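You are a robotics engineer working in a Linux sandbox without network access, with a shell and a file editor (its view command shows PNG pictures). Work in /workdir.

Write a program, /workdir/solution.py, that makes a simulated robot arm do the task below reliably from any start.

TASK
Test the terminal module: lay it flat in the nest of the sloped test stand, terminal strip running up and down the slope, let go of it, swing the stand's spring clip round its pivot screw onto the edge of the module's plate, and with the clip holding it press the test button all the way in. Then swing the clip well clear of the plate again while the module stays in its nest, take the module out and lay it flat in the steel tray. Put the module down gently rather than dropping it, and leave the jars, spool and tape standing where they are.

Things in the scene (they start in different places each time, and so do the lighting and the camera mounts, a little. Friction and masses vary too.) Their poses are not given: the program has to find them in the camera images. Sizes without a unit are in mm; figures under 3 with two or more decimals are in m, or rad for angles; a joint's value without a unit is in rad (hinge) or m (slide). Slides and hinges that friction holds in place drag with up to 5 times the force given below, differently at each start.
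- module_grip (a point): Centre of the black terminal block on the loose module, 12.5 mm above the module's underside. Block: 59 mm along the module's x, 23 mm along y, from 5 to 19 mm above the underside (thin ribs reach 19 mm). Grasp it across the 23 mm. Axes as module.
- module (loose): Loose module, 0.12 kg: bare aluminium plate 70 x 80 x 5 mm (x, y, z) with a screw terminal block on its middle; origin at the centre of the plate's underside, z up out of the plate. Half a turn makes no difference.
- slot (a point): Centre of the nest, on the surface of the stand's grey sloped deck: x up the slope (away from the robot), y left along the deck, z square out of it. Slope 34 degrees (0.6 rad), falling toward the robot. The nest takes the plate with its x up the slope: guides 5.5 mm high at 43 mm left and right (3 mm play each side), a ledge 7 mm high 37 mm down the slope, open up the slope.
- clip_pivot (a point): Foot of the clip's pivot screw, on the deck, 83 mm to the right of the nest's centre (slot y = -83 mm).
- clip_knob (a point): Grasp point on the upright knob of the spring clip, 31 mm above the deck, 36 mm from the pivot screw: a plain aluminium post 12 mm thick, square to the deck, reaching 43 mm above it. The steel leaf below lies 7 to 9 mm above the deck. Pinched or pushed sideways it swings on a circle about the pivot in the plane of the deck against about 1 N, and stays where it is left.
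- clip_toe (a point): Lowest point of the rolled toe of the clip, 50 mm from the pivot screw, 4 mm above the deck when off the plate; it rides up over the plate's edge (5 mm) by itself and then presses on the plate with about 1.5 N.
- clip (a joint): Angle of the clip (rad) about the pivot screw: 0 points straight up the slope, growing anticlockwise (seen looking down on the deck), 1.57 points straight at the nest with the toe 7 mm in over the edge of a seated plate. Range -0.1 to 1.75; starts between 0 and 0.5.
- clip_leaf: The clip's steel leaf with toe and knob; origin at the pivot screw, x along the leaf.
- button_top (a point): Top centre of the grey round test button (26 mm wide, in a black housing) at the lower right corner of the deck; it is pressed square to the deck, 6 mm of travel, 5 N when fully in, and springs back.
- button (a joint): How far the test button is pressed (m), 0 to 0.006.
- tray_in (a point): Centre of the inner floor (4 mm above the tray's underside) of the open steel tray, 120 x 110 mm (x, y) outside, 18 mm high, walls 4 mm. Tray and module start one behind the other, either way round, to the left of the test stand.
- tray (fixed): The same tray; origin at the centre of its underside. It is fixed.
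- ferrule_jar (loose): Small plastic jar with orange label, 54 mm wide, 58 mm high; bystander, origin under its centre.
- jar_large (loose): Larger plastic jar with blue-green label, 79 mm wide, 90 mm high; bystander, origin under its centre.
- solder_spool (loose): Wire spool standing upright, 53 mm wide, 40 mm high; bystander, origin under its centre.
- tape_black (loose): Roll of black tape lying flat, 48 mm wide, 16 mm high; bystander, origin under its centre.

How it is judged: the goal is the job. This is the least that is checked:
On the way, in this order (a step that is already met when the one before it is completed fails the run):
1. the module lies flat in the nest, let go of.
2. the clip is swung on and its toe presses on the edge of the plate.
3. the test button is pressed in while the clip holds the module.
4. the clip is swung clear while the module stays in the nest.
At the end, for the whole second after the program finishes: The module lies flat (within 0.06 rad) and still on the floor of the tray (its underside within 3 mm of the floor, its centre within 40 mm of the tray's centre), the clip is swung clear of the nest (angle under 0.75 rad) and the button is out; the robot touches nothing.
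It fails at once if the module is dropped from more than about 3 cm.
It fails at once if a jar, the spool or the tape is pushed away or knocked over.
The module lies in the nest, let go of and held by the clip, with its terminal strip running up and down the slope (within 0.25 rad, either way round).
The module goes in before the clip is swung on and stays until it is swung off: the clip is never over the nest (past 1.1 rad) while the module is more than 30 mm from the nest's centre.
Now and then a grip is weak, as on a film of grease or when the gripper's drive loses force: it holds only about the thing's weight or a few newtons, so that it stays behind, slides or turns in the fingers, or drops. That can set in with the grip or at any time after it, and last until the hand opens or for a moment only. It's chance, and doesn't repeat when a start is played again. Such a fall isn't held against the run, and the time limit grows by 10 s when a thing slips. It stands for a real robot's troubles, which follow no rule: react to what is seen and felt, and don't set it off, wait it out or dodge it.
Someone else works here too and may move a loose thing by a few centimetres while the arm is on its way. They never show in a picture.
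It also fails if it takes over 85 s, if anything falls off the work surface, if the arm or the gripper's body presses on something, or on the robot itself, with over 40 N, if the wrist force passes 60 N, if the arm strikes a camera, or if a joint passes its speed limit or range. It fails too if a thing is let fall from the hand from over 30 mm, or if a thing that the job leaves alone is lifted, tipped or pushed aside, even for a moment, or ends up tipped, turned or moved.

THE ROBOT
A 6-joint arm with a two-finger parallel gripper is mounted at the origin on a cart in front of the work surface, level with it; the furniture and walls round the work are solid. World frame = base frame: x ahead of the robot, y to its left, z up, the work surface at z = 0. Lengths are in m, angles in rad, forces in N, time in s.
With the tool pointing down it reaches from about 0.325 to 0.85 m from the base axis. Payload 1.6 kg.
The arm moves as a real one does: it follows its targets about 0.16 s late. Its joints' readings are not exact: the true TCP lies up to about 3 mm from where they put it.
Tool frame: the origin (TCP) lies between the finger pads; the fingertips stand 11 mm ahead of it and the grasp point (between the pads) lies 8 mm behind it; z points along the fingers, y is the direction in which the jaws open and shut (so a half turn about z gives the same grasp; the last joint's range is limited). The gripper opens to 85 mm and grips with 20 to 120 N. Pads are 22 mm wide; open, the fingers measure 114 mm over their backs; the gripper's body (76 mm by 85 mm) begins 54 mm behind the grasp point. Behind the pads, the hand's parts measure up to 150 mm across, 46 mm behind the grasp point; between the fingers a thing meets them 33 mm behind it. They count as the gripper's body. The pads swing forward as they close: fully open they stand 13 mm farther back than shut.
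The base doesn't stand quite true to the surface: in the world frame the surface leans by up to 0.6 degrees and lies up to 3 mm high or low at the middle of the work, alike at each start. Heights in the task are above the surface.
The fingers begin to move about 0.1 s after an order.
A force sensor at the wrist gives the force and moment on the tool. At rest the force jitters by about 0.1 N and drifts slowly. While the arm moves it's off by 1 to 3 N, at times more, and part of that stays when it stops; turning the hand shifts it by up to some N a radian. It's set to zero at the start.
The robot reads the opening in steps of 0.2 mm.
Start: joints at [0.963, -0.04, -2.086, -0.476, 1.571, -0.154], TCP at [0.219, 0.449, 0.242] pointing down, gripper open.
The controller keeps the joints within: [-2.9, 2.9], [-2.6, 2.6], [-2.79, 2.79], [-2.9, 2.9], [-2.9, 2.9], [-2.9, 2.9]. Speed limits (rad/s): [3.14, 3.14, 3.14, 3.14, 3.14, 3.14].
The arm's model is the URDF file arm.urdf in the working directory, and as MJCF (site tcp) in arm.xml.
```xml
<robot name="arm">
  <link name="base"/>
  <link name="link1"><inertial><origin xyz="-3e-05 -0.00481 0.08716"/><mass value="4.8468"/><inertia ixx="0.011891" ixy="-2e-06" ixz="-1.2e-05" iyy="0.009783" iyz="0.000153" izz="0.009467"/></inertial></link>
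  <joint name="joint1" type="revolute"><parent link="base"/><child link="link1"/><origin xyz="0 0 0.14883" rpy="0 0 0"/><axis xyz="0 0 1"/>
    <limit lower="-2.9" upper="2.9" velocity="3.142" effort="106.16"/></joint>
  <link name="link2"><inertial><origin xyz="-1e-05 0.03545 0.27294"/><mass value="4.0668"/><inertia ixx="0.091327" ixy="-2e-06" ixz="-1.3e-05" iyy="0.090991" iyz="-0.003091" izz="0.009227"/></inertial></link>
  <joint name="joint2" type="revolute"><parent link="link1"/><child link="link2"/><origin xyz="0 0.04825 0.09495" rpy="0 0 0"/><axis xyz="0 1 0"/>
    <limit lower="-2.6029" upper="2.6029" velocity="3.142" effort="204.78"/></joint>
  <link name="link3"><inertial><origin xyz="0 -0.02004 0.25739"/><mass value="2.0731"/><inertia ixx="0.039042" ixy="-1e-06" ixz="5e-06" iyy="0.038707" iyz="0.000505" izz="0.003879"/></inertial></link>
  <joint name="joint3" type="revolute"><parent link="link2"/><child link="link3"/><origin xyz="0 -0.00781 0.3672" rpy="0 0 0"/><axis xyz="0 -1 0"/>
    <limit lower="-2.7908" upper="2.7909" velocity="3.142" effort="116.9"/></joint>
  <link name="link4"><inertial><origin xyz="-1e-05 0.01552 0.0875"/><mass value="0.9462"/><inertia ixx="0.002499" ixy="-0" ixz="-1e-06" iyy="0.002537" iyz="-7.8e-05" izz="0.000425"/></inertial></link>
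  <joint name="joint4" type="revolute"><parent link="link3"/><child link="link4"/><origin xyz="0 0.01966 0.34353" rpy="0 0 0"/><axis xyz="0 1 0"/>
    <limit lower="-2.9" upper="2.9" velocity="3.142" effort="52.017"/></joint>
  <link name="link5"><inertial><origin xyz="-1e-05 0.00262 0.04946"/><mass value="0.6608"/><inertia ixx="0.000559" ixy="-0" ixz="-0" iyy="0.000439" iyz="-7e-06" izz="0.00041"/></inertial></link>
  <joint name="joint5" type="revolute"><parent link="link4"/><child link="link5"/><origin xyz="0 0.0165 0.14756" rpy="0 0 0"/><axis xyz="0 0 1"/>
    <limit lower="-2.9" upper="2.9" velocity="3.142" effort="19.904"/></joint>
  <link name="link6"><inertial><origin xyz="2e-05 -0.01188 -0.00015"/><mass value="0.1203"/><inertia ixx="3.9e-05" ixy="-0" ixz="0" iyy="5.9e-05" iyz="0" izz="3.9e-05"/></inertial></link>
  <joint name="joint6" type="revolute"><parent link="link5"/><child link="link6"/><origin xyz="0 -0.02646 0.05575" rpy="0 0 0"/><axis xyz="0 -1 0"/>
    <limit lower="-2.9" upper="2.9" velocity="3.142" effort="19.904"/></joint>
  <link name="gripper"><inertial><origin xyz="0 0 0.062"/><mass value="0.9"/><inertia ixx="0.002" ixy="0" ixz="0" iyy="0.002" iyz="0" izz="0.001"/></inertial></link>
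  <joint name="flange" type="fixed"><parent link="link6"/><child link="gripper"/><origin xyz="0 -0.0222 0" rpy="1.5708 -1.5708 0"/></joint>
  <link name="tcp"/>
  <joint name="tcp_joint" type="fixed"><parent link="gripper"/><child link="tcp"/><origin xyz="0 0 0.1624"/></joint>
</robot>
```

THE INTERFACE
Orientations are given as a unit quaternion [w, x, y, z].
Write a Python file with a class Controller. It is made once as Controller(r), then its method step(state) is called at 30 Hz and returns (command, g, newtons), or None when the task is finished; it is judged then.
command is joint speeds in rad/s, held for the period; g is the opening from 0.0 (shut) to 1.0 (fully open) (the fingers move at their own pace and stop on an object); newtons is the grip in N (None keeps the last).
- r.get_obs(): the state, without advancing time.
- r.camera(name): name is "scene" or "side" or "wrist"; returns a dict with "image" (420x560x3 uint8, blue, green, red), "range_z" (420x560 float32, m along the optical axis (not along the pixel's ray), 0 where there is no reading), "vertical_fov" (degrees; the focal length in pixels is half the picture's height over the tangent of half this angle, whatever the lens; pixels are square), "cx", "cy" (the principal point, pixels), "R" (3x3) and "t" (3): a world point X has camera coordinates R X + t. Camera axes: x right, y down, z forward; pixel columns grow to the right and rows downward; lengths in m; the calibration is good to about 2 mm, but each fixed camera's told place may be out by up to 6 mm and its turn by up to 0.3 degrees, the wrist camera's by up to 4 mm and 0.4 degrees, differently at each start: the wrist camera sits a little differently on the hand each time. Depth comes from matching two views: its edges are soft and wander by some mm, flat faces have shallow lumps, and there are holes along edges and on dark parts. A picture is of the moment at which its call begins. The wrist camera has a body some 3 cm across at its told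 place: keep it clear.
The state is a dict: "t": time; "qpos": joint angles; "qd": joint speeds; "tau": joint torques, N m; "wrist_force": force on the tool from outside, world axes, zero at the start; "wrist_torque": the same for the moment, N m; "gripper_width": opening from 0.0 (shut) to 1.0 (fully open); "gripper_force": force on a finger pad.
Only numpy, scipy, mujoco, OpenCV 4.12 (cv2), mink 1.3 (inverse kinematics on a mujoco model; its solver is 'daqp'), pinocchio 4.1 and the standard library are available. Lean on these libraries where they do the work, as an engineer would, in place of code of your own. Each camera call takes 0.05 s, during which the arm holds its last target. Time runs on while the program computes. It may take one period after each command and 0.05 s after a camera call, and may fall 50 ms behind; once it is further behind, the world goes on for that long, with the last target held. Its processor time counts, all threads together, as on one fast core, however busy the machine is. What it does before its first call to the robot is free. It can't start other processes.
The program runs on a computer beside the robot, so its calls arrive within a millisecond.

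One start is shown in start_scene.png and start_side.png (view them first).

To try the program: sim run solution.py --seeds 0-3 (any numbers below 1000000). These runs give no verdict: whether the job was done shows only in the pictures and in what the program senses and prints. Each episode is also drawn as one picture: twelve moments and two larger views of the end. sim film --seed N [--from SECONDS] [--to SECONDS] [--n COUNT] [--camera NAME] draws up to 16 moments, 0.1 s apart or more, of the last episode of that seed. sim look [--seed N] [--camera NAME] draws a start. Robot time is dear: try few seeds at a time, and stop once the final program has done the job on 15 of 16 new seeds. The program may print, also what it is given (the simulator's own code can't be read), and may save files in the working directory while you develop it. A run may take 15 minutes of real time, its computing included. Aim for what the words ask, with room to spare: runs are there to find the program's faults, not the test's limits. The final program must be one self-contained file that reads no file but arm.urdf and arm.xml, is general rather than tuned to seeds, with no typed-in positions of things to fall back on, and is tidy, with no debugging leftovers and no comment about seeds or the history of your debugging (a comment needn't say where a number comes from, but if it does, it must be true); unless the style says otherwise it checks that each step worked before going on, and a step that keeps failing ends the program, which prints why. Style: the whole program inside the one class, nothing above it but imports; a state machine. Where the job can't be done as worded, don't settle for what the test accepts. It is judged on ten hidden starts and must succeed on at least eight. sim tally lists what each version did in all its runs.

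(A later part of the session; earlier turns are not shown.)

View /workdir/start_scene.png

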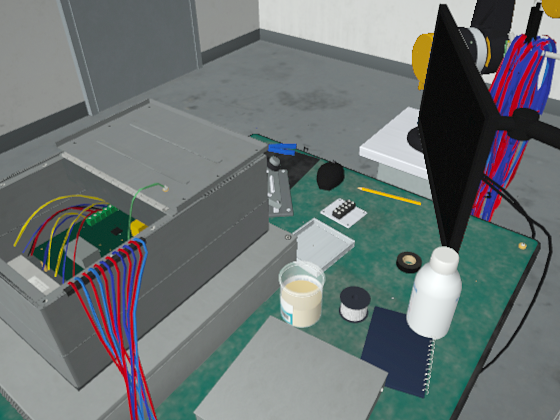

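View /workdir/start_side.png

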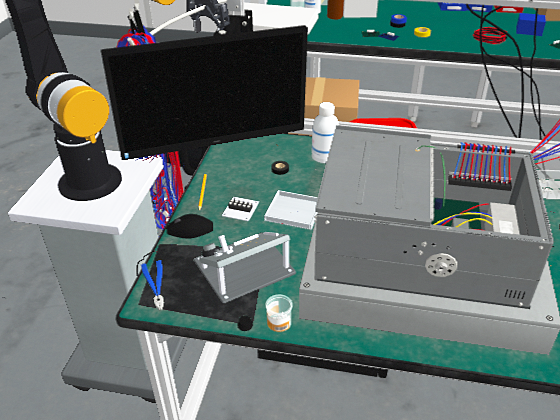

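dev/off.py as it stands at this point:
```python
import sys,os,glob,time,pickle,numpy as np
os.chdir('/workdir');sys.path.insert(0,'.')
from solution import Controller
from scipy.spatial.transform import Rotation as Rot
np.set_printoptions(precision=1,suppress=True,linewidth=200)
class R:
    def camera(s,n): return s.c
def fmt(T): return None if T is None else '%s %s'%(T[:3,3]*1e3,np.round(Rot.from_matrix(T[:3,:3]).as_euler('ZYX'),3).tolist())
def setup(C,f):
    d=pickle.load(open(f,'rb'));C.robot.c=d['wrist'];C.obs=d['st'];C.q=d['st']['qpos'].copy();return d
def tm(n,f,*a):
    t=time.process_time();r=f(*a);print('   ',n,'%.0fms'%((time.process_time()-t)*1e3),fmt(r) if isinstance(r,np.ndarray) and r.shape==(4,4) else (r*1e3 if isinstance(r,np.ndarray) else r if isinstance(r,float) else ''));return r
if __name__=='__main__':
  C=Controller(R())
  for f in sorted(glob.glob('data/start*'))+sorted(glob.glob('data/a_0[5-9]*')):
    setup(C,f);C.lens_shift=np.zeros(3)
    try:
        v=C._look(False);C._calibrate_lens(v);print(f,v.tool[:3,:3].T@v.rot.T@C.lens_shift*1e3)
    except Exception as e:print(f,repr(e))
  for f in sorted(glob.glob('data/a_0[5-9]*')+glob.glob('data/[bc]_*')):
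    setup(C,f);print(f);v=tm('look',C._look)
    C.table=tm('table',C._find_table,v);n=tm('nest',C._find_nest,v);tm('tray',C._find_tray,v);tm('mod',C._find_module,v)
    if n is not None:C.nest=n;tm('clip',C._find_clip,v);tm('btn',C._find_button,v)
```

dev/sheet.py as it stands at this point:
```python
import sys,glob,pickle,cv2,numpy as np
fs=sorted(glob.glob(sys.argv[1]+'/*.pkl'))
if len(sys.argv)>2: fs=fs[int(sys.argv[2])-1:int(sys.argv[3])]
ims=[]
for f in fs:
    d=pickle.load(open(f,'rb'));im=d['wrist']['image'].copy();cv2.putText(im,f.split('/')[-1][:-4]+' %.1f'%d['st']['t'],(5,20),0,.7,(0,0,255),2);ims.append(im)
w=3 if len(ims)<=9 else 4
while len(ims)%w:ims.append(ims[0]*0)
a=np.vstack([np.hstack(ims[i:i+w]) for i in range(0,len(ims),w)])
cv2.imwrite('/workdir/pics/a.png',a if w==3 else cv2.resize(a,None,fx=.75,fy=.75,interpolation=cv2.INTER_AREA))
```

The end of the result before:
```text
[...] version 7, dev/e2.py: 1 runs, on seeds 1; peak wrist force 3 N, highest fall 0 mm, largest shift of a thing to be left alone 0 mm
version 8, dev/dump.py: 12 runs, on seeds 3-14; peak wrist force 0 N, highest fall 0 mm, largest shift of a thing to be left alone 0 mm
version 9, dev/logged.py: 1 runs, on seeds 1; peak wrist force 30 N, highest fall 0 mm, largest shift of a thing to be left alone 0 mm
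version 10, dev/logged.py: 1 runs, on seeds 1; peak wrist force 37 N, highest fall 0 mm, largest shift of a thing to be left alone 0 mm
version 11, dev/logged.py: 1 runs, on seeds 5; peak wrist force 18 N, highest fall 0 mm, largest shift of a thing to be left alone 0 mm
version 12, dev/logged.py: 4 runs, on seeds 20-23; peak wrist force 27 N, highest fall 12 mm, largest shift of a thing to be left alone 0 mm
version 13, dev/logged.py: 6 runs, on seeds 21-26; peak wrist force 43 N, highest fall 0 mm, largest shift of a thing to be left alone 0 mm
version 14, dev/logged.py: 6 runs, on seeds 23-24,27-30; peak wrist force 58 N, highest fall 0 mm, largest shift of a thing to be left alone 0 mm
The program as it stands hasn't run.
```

```bash
cd /workdir && ls data/r5d0qgnpm && cat > dev/t27.py <<'E'
from off import *
C=Controller(R())
for f in sorted(glob.glob(sys.argv[1]+'/*.pkl'))[1:9]:
    d=setup(C,f);C.lens_shift=d['lens'];v=C._look();C.table=d['table'] if d['table'] is not None else C._find_table(v)
    print(f, 'prev',fmt(d['module']))
    if d['module'] is not None:
        for k in (1,2,3): print('   guess',k,fmt(C._fit_module(v,d['module'],k)))
    for r in C._rough_modules(v): print('   rough',fmt(r),'->',fmt(C._fit_module(v,r,2)))
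E
cd dev && OMP_NUM_THREADS=1 python t27.py data/r5d0qgnpm; cd ..; python dev/sheet.py data/r5d0qgnpm 2 7
```

View /workdir/pics/a.png

```text
01_survey.pkl
02_survey.pkl
03_inspect_stand.pkl
04_pick.pkl
05_pick.pkl
06_locate.pkl
07_pick.pkl
08_locate.pkl
09_pick.pkl
10_locate.pkl
11_pick.pkl
clutter.pk
log.txt
data/r5d0qgnpm/02_survey.pkl prev None
   rough [640.8  95.1  29.5] [-0.357, 0.112, -1.291] -> None
   rough [ 423.4 -263.6   51.8] [-0.155, -0.051, -0.452] -> None
   rough [ 323.3 -351.2    6.4] [1.989, 0.002, 0.029] -> None
   rough [548.2   9.9   2.8] [-0.206, 0.002, 0.001] -> [548.5  11.1   2.7] [-0.199, 0.008, -0.005]
   rough [492.2 151.6   2.7] [2.23, -0.032, 0.104] -> None
   rough [742.1  51.3  69.5] [1.718, 0.051, -1.338] -> None
   rough [757.8 138.   33.8] [-1.528, -0.005, -0.039] -> None
   rough [ 532.4 -402.2    1.3] [-0.164, 0.013, 0.001] -> None
   rough [690.5  31.1  47.7] [-0.775, 0.016, -0.477] -> None
   rough [ 601.  -405.    23.3] [-2.953, 0.034, 1.45] -> None
   rough [ 671.  -317.2  127.3] [-2.863, 1.314, 0.247] -> None
   rough [ 599.1 -390.1   41.4] [0.199, -0.073, 0.999] -> None
   rough [640.8  95.   29.3] [-0.356, 0.116, -1.281] -> None
   rough [ 422.6 -264.    51.5] [-0.113, -0.046, -0.448] -> None
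   rough [492.2 151.6   2.7] [2.23, -0.032, 0.106] -> None
   rough [ 532.4 -402.2    1.3] [-0.164, 0.013, 0.001] -> None
   rough [548.2   9.9   2.8] [2.949, -0.003, -0.001] -> [548.5  11.1   2.7] [2.943, -0.008, 0.005]
   rough [757.6 140.1  33.8] [-1.477, -0.001, -0.039] -> None
   rough [ 664.6 -317.5  129.8] [0.991, -1.506, -1.089] -> None
   rough [ 323.  -345.1    6.4] [1.866, -0.002, 0.033] -> None
   rough [ 665.5 -151.5  101.1] [1.002, -0.331, -0.002] -> None
   rough [ 668.  -277.2  129.5] [0.41, -1.457, -0.422] -> None
   rough [640.5  95.1  29.1] [-0.364, 0.126, -1.265] -> None
   rough [ 654.6 -158.7  208.9] [-2.248, -1.506, -0.905] -> None
   rough [ 421.3 -264.4   50.6] [-0.064, -0.053, -0.434] -> None
   rough [492.  150.6   3.1] [2.229, -0.04, 0.116] -> None
   rough [ 532.8 -401.5    1.4] [-0.258, 0.013, -0.0] -> None
   rough [ 648.4 -179.7  143.4] [-1.128, 1.521, -1.166] -> None
   rough [548.3   9.2   2.9] [2.935, -0.002, -0.003] -> [548.5  11.1   2.7] [2.943, -0.008, 0.005]
   rough [ 665.8 -151.9  101.2] [0.953, -0.33, 0.0] -> None
data/r5d0qgnpm/03_inspect_stand.pkl prev [548.5  11.1   2.7] [-0.199, 0.008, -0.005]
   guess 1 None
   guess 2 None
   guess 3 None
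   rough [ 531.  -405.2   -0.7] [-0.4, 0.011, -0.001] -> None
   rough [ 429.6 -267.7   48. ] [0.936, 0.152, -0.287] -> None
   rough [ 660.  -254.    85.9] [-1.459, -0.0, -0.017] -> None
   rough [ 326.7 -357.     4.5] [-1.118, 0.014, -0.006] -> None
   rough [ 630.5 -178.4   43.1] [-0.107, 1.559, -0.135] -> None
   rough [ 639.5 -163.    33.3] [0.249, -1.384, -0.212] -> None
   rough [ 637.4 -282.4   44.5] [1.796, 1.563, -1.32] -> None
   rough [ 631.1 -268.    45.3] [3.067, -1.352, 0.047] -> None
   rough [ 531.  -405.2   -0.7] [-0.4, 0.011, -0.001] -> None
   rough [ 430.  -268.3   47.1] [0.937, 0.14, -0.336] -> None
   rough [ 531.  -405.2   -0.7] [2.741, -0.011, 0.0] -> None
   rough [ 430.2 -268.9   46.4] [0.938, 0.133, -0.377] -> None
data/r5d0qgnpm/04_pick.pkl prev [548.5  11.1   2.7] [-0.199, 0.008, -0.005]
   guess 1 [544.1  -1.2   3.6] [-0.199, 0.003, 0.001]
   guess 2 None
   guess 3 None
   rough [560.1 -13.3   3.6] [-2.904, -0.007, -0.005] -> [559.  -13.5   3.5] [-2.905, -0.006, -0.005]
   rough [498.5 152.    1.6] [2.022, -0.002, -0.002] -> None
   rough [560.1 -13.3   3.6] [-2.904, -0.007, -0.005] -> [559.1 -13.5   3.5] [-2.904, -0.006, -0.005]
   rough [498.5 152.    1.6] [2.022, -0.002, -0.002] -> None
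   rough [560.3 -13.5   3.6] [-2.902, -0.007, -0.005] -> [559.1 -13.5   3.5] [-2.904, -0.006, -0.005]
   rough [498.5 152.    1.6] [2.022, -0.002, -0.002] -> None
data/r5d0qgnpm/05_pick.pkl prev [544.1  -1.2   3.6] [-0.199, 0.003, 0.001]
   guess 1 [543.9  -1.2   3.5] [-0.199, 0.004, -0.002]
   guess 2 None
   guess 3 None
   rough [559.8 -13.6   3.5] [0.231, 0.009, 0.003] -> [559.  -13.5   3.5] [0.239, 0.007, 0.004]
   rough [493.6 149.5   1.8] [2.028, -0.006, 0.002] -> None
   rough [559.8 -13.6   3.5] [0.231, 0.009, 0.003] -> [559.  -13.5   3.5] [0.239, 0.007, 0.004]
   rough [493.6 149.5   1.8] [2.028, -0.006, 0.002] -> None
   rough [559.9 -13.6   3.5] [0.228, 0.009, 0.003] -> [558.9 -13.5   3.5] [0.24, 0.006, 0.004]
   rough [493.6 149.5   1.8] [2.028, -0.006, 0.002] -> None
data/r5d0qgnpm/06_locate.pkl prev [543.9  -1.2   3.5] [-0.199, 0.004, -0.002]
   guess 1 [543.9  -1.4   3.5] [-0.199, 0.002, 0.0]
   guess 2 None
   guess 3 None
   rough [559.6 -14.    3.5] [0.246, 0.008, 0.006] -> [558.8 -13.8   3.5] [0.24, 0.007, 0.004]
   rough [493.5 149.6   1.8] [2.015, -0.005, 0.003] -> None
   rough [559.6 -14.    3.5] [0.246, 0.008, 0.006] -> [558.8 -13.8   3.5] [0.24, 0.007, 0.004]
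   rough [493.5 149.6   1.8] [2.015, -0.006, 0.003] -> None
   rough [559.8 -13.9   3.5] [-2.897, -0.008, -0.006] -> [558.9 -13.7   3.5] [-2.9, -0.006, -0.004]
   rough [493.5 149.6   1.8] [2.015, -0.006, 0.003] -> None
data/r5d0qgnpm/07_pick.pkl prev [543.9  -1.4   3.5] [-0.199, 0.002, 0.0]
   guess 1 [543.8  -1.3   3.5] [-0.199, 0.002, -0.001]
   guess 2 None
   guess 3 None
   rough [559.6 -13.7   3.5] [0.241, 0.006, 0.005] -> [558.7 -13.8   3.5] [0.24, 0.006, 0.004]
   rough [493.8 149.4   1.9] [2.023, -0.006, 0.004] -> None
   rough [559.6 -13.7   3.5] [0.241, 0.006, 0.005] -> [558.7 -13.8   3.5] [0.24, 0.006, 0.004]
   rough [493.8 149.4   1.9] [2.023, -0.006, 0.004] -> None
   rough [559.8 -13.8   3.5] [0.241, 0.006, 0.005] -> [558.7 -13.7   3.5] [0.24, 0.006, 0.004]
   rough [493.8 149.4   1.9] [2.023, -0.006, 0.004] -> None
data/r5d0qgnpm/08_locate.pkl prev [543.8  -1.3   3.5] [-0.199, 0.002, -0.001]
   guess 1 [543.3  -1.5   3.6] [-0.199, 0.006, -0.001]
   guess 2 None
   guess 3 None
   rough [559.5 -14.1   3.5] [0.251, 0.009, 0.005] -> [558.7 -14.    3.5] [0.244, 0.007, 0.005]
   rough [492.9 149.9   1.8] [2.021, -0.01, 0.006] -> None
   rough [559.5 -14.1   3.5] [0.251, 0.008, 0.005] -> [558.7 -14.    3.5] [0.244, 0.007, 0.005]
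   rough [492.9 149.9   1.8] [2.021, -0.01, 0.006] -> None
   rough [559.5 -14.3   3.5] [0.251, 0.009, 0.005] -> [558.7 -13.9   3.5] [0.245, 0.007, 0.005]
   rough [493.1 149.9   1.8] [2.011, -0.01, 0.006] -> None
data/r5d0qgnpm/09_pick.pkl prev [543.3  -1.5   3.6] [-0.199, 0.006, -0.001]
   guess 1 [543.5  -1.5   3.6] [-0.199, 0.005, -0.002]
   guess 2 None
   guess 3 None
   rough [559.6 -14.2   3.6] [-2.878, -0.007, -0.006] -> [558.7 -13.9   3.5] [-2.897, -0.007, -0.004]
   rough [493.2 149.3   1.7] [2.031, -0.004, 0.003] -> None
   rough [559.6 -14.2   3.6] [-2.878, -0.007, -0.006] -> [558.7 -13.9   3.5] [-2.897, -0.007, -0.004]
   rough [493.2 149.3   1.7] [2.031, -0.004, 0.004] -> None
   rough [559.7 -14.3   3.6] [0.257, 0.008, 0.006] -> [558.7 -13.9   3.5] [0.246, 0.007, 0.004]
   rough [493.2 149.3   1.7] [2.031, -0.004, 0.004] -> None
```

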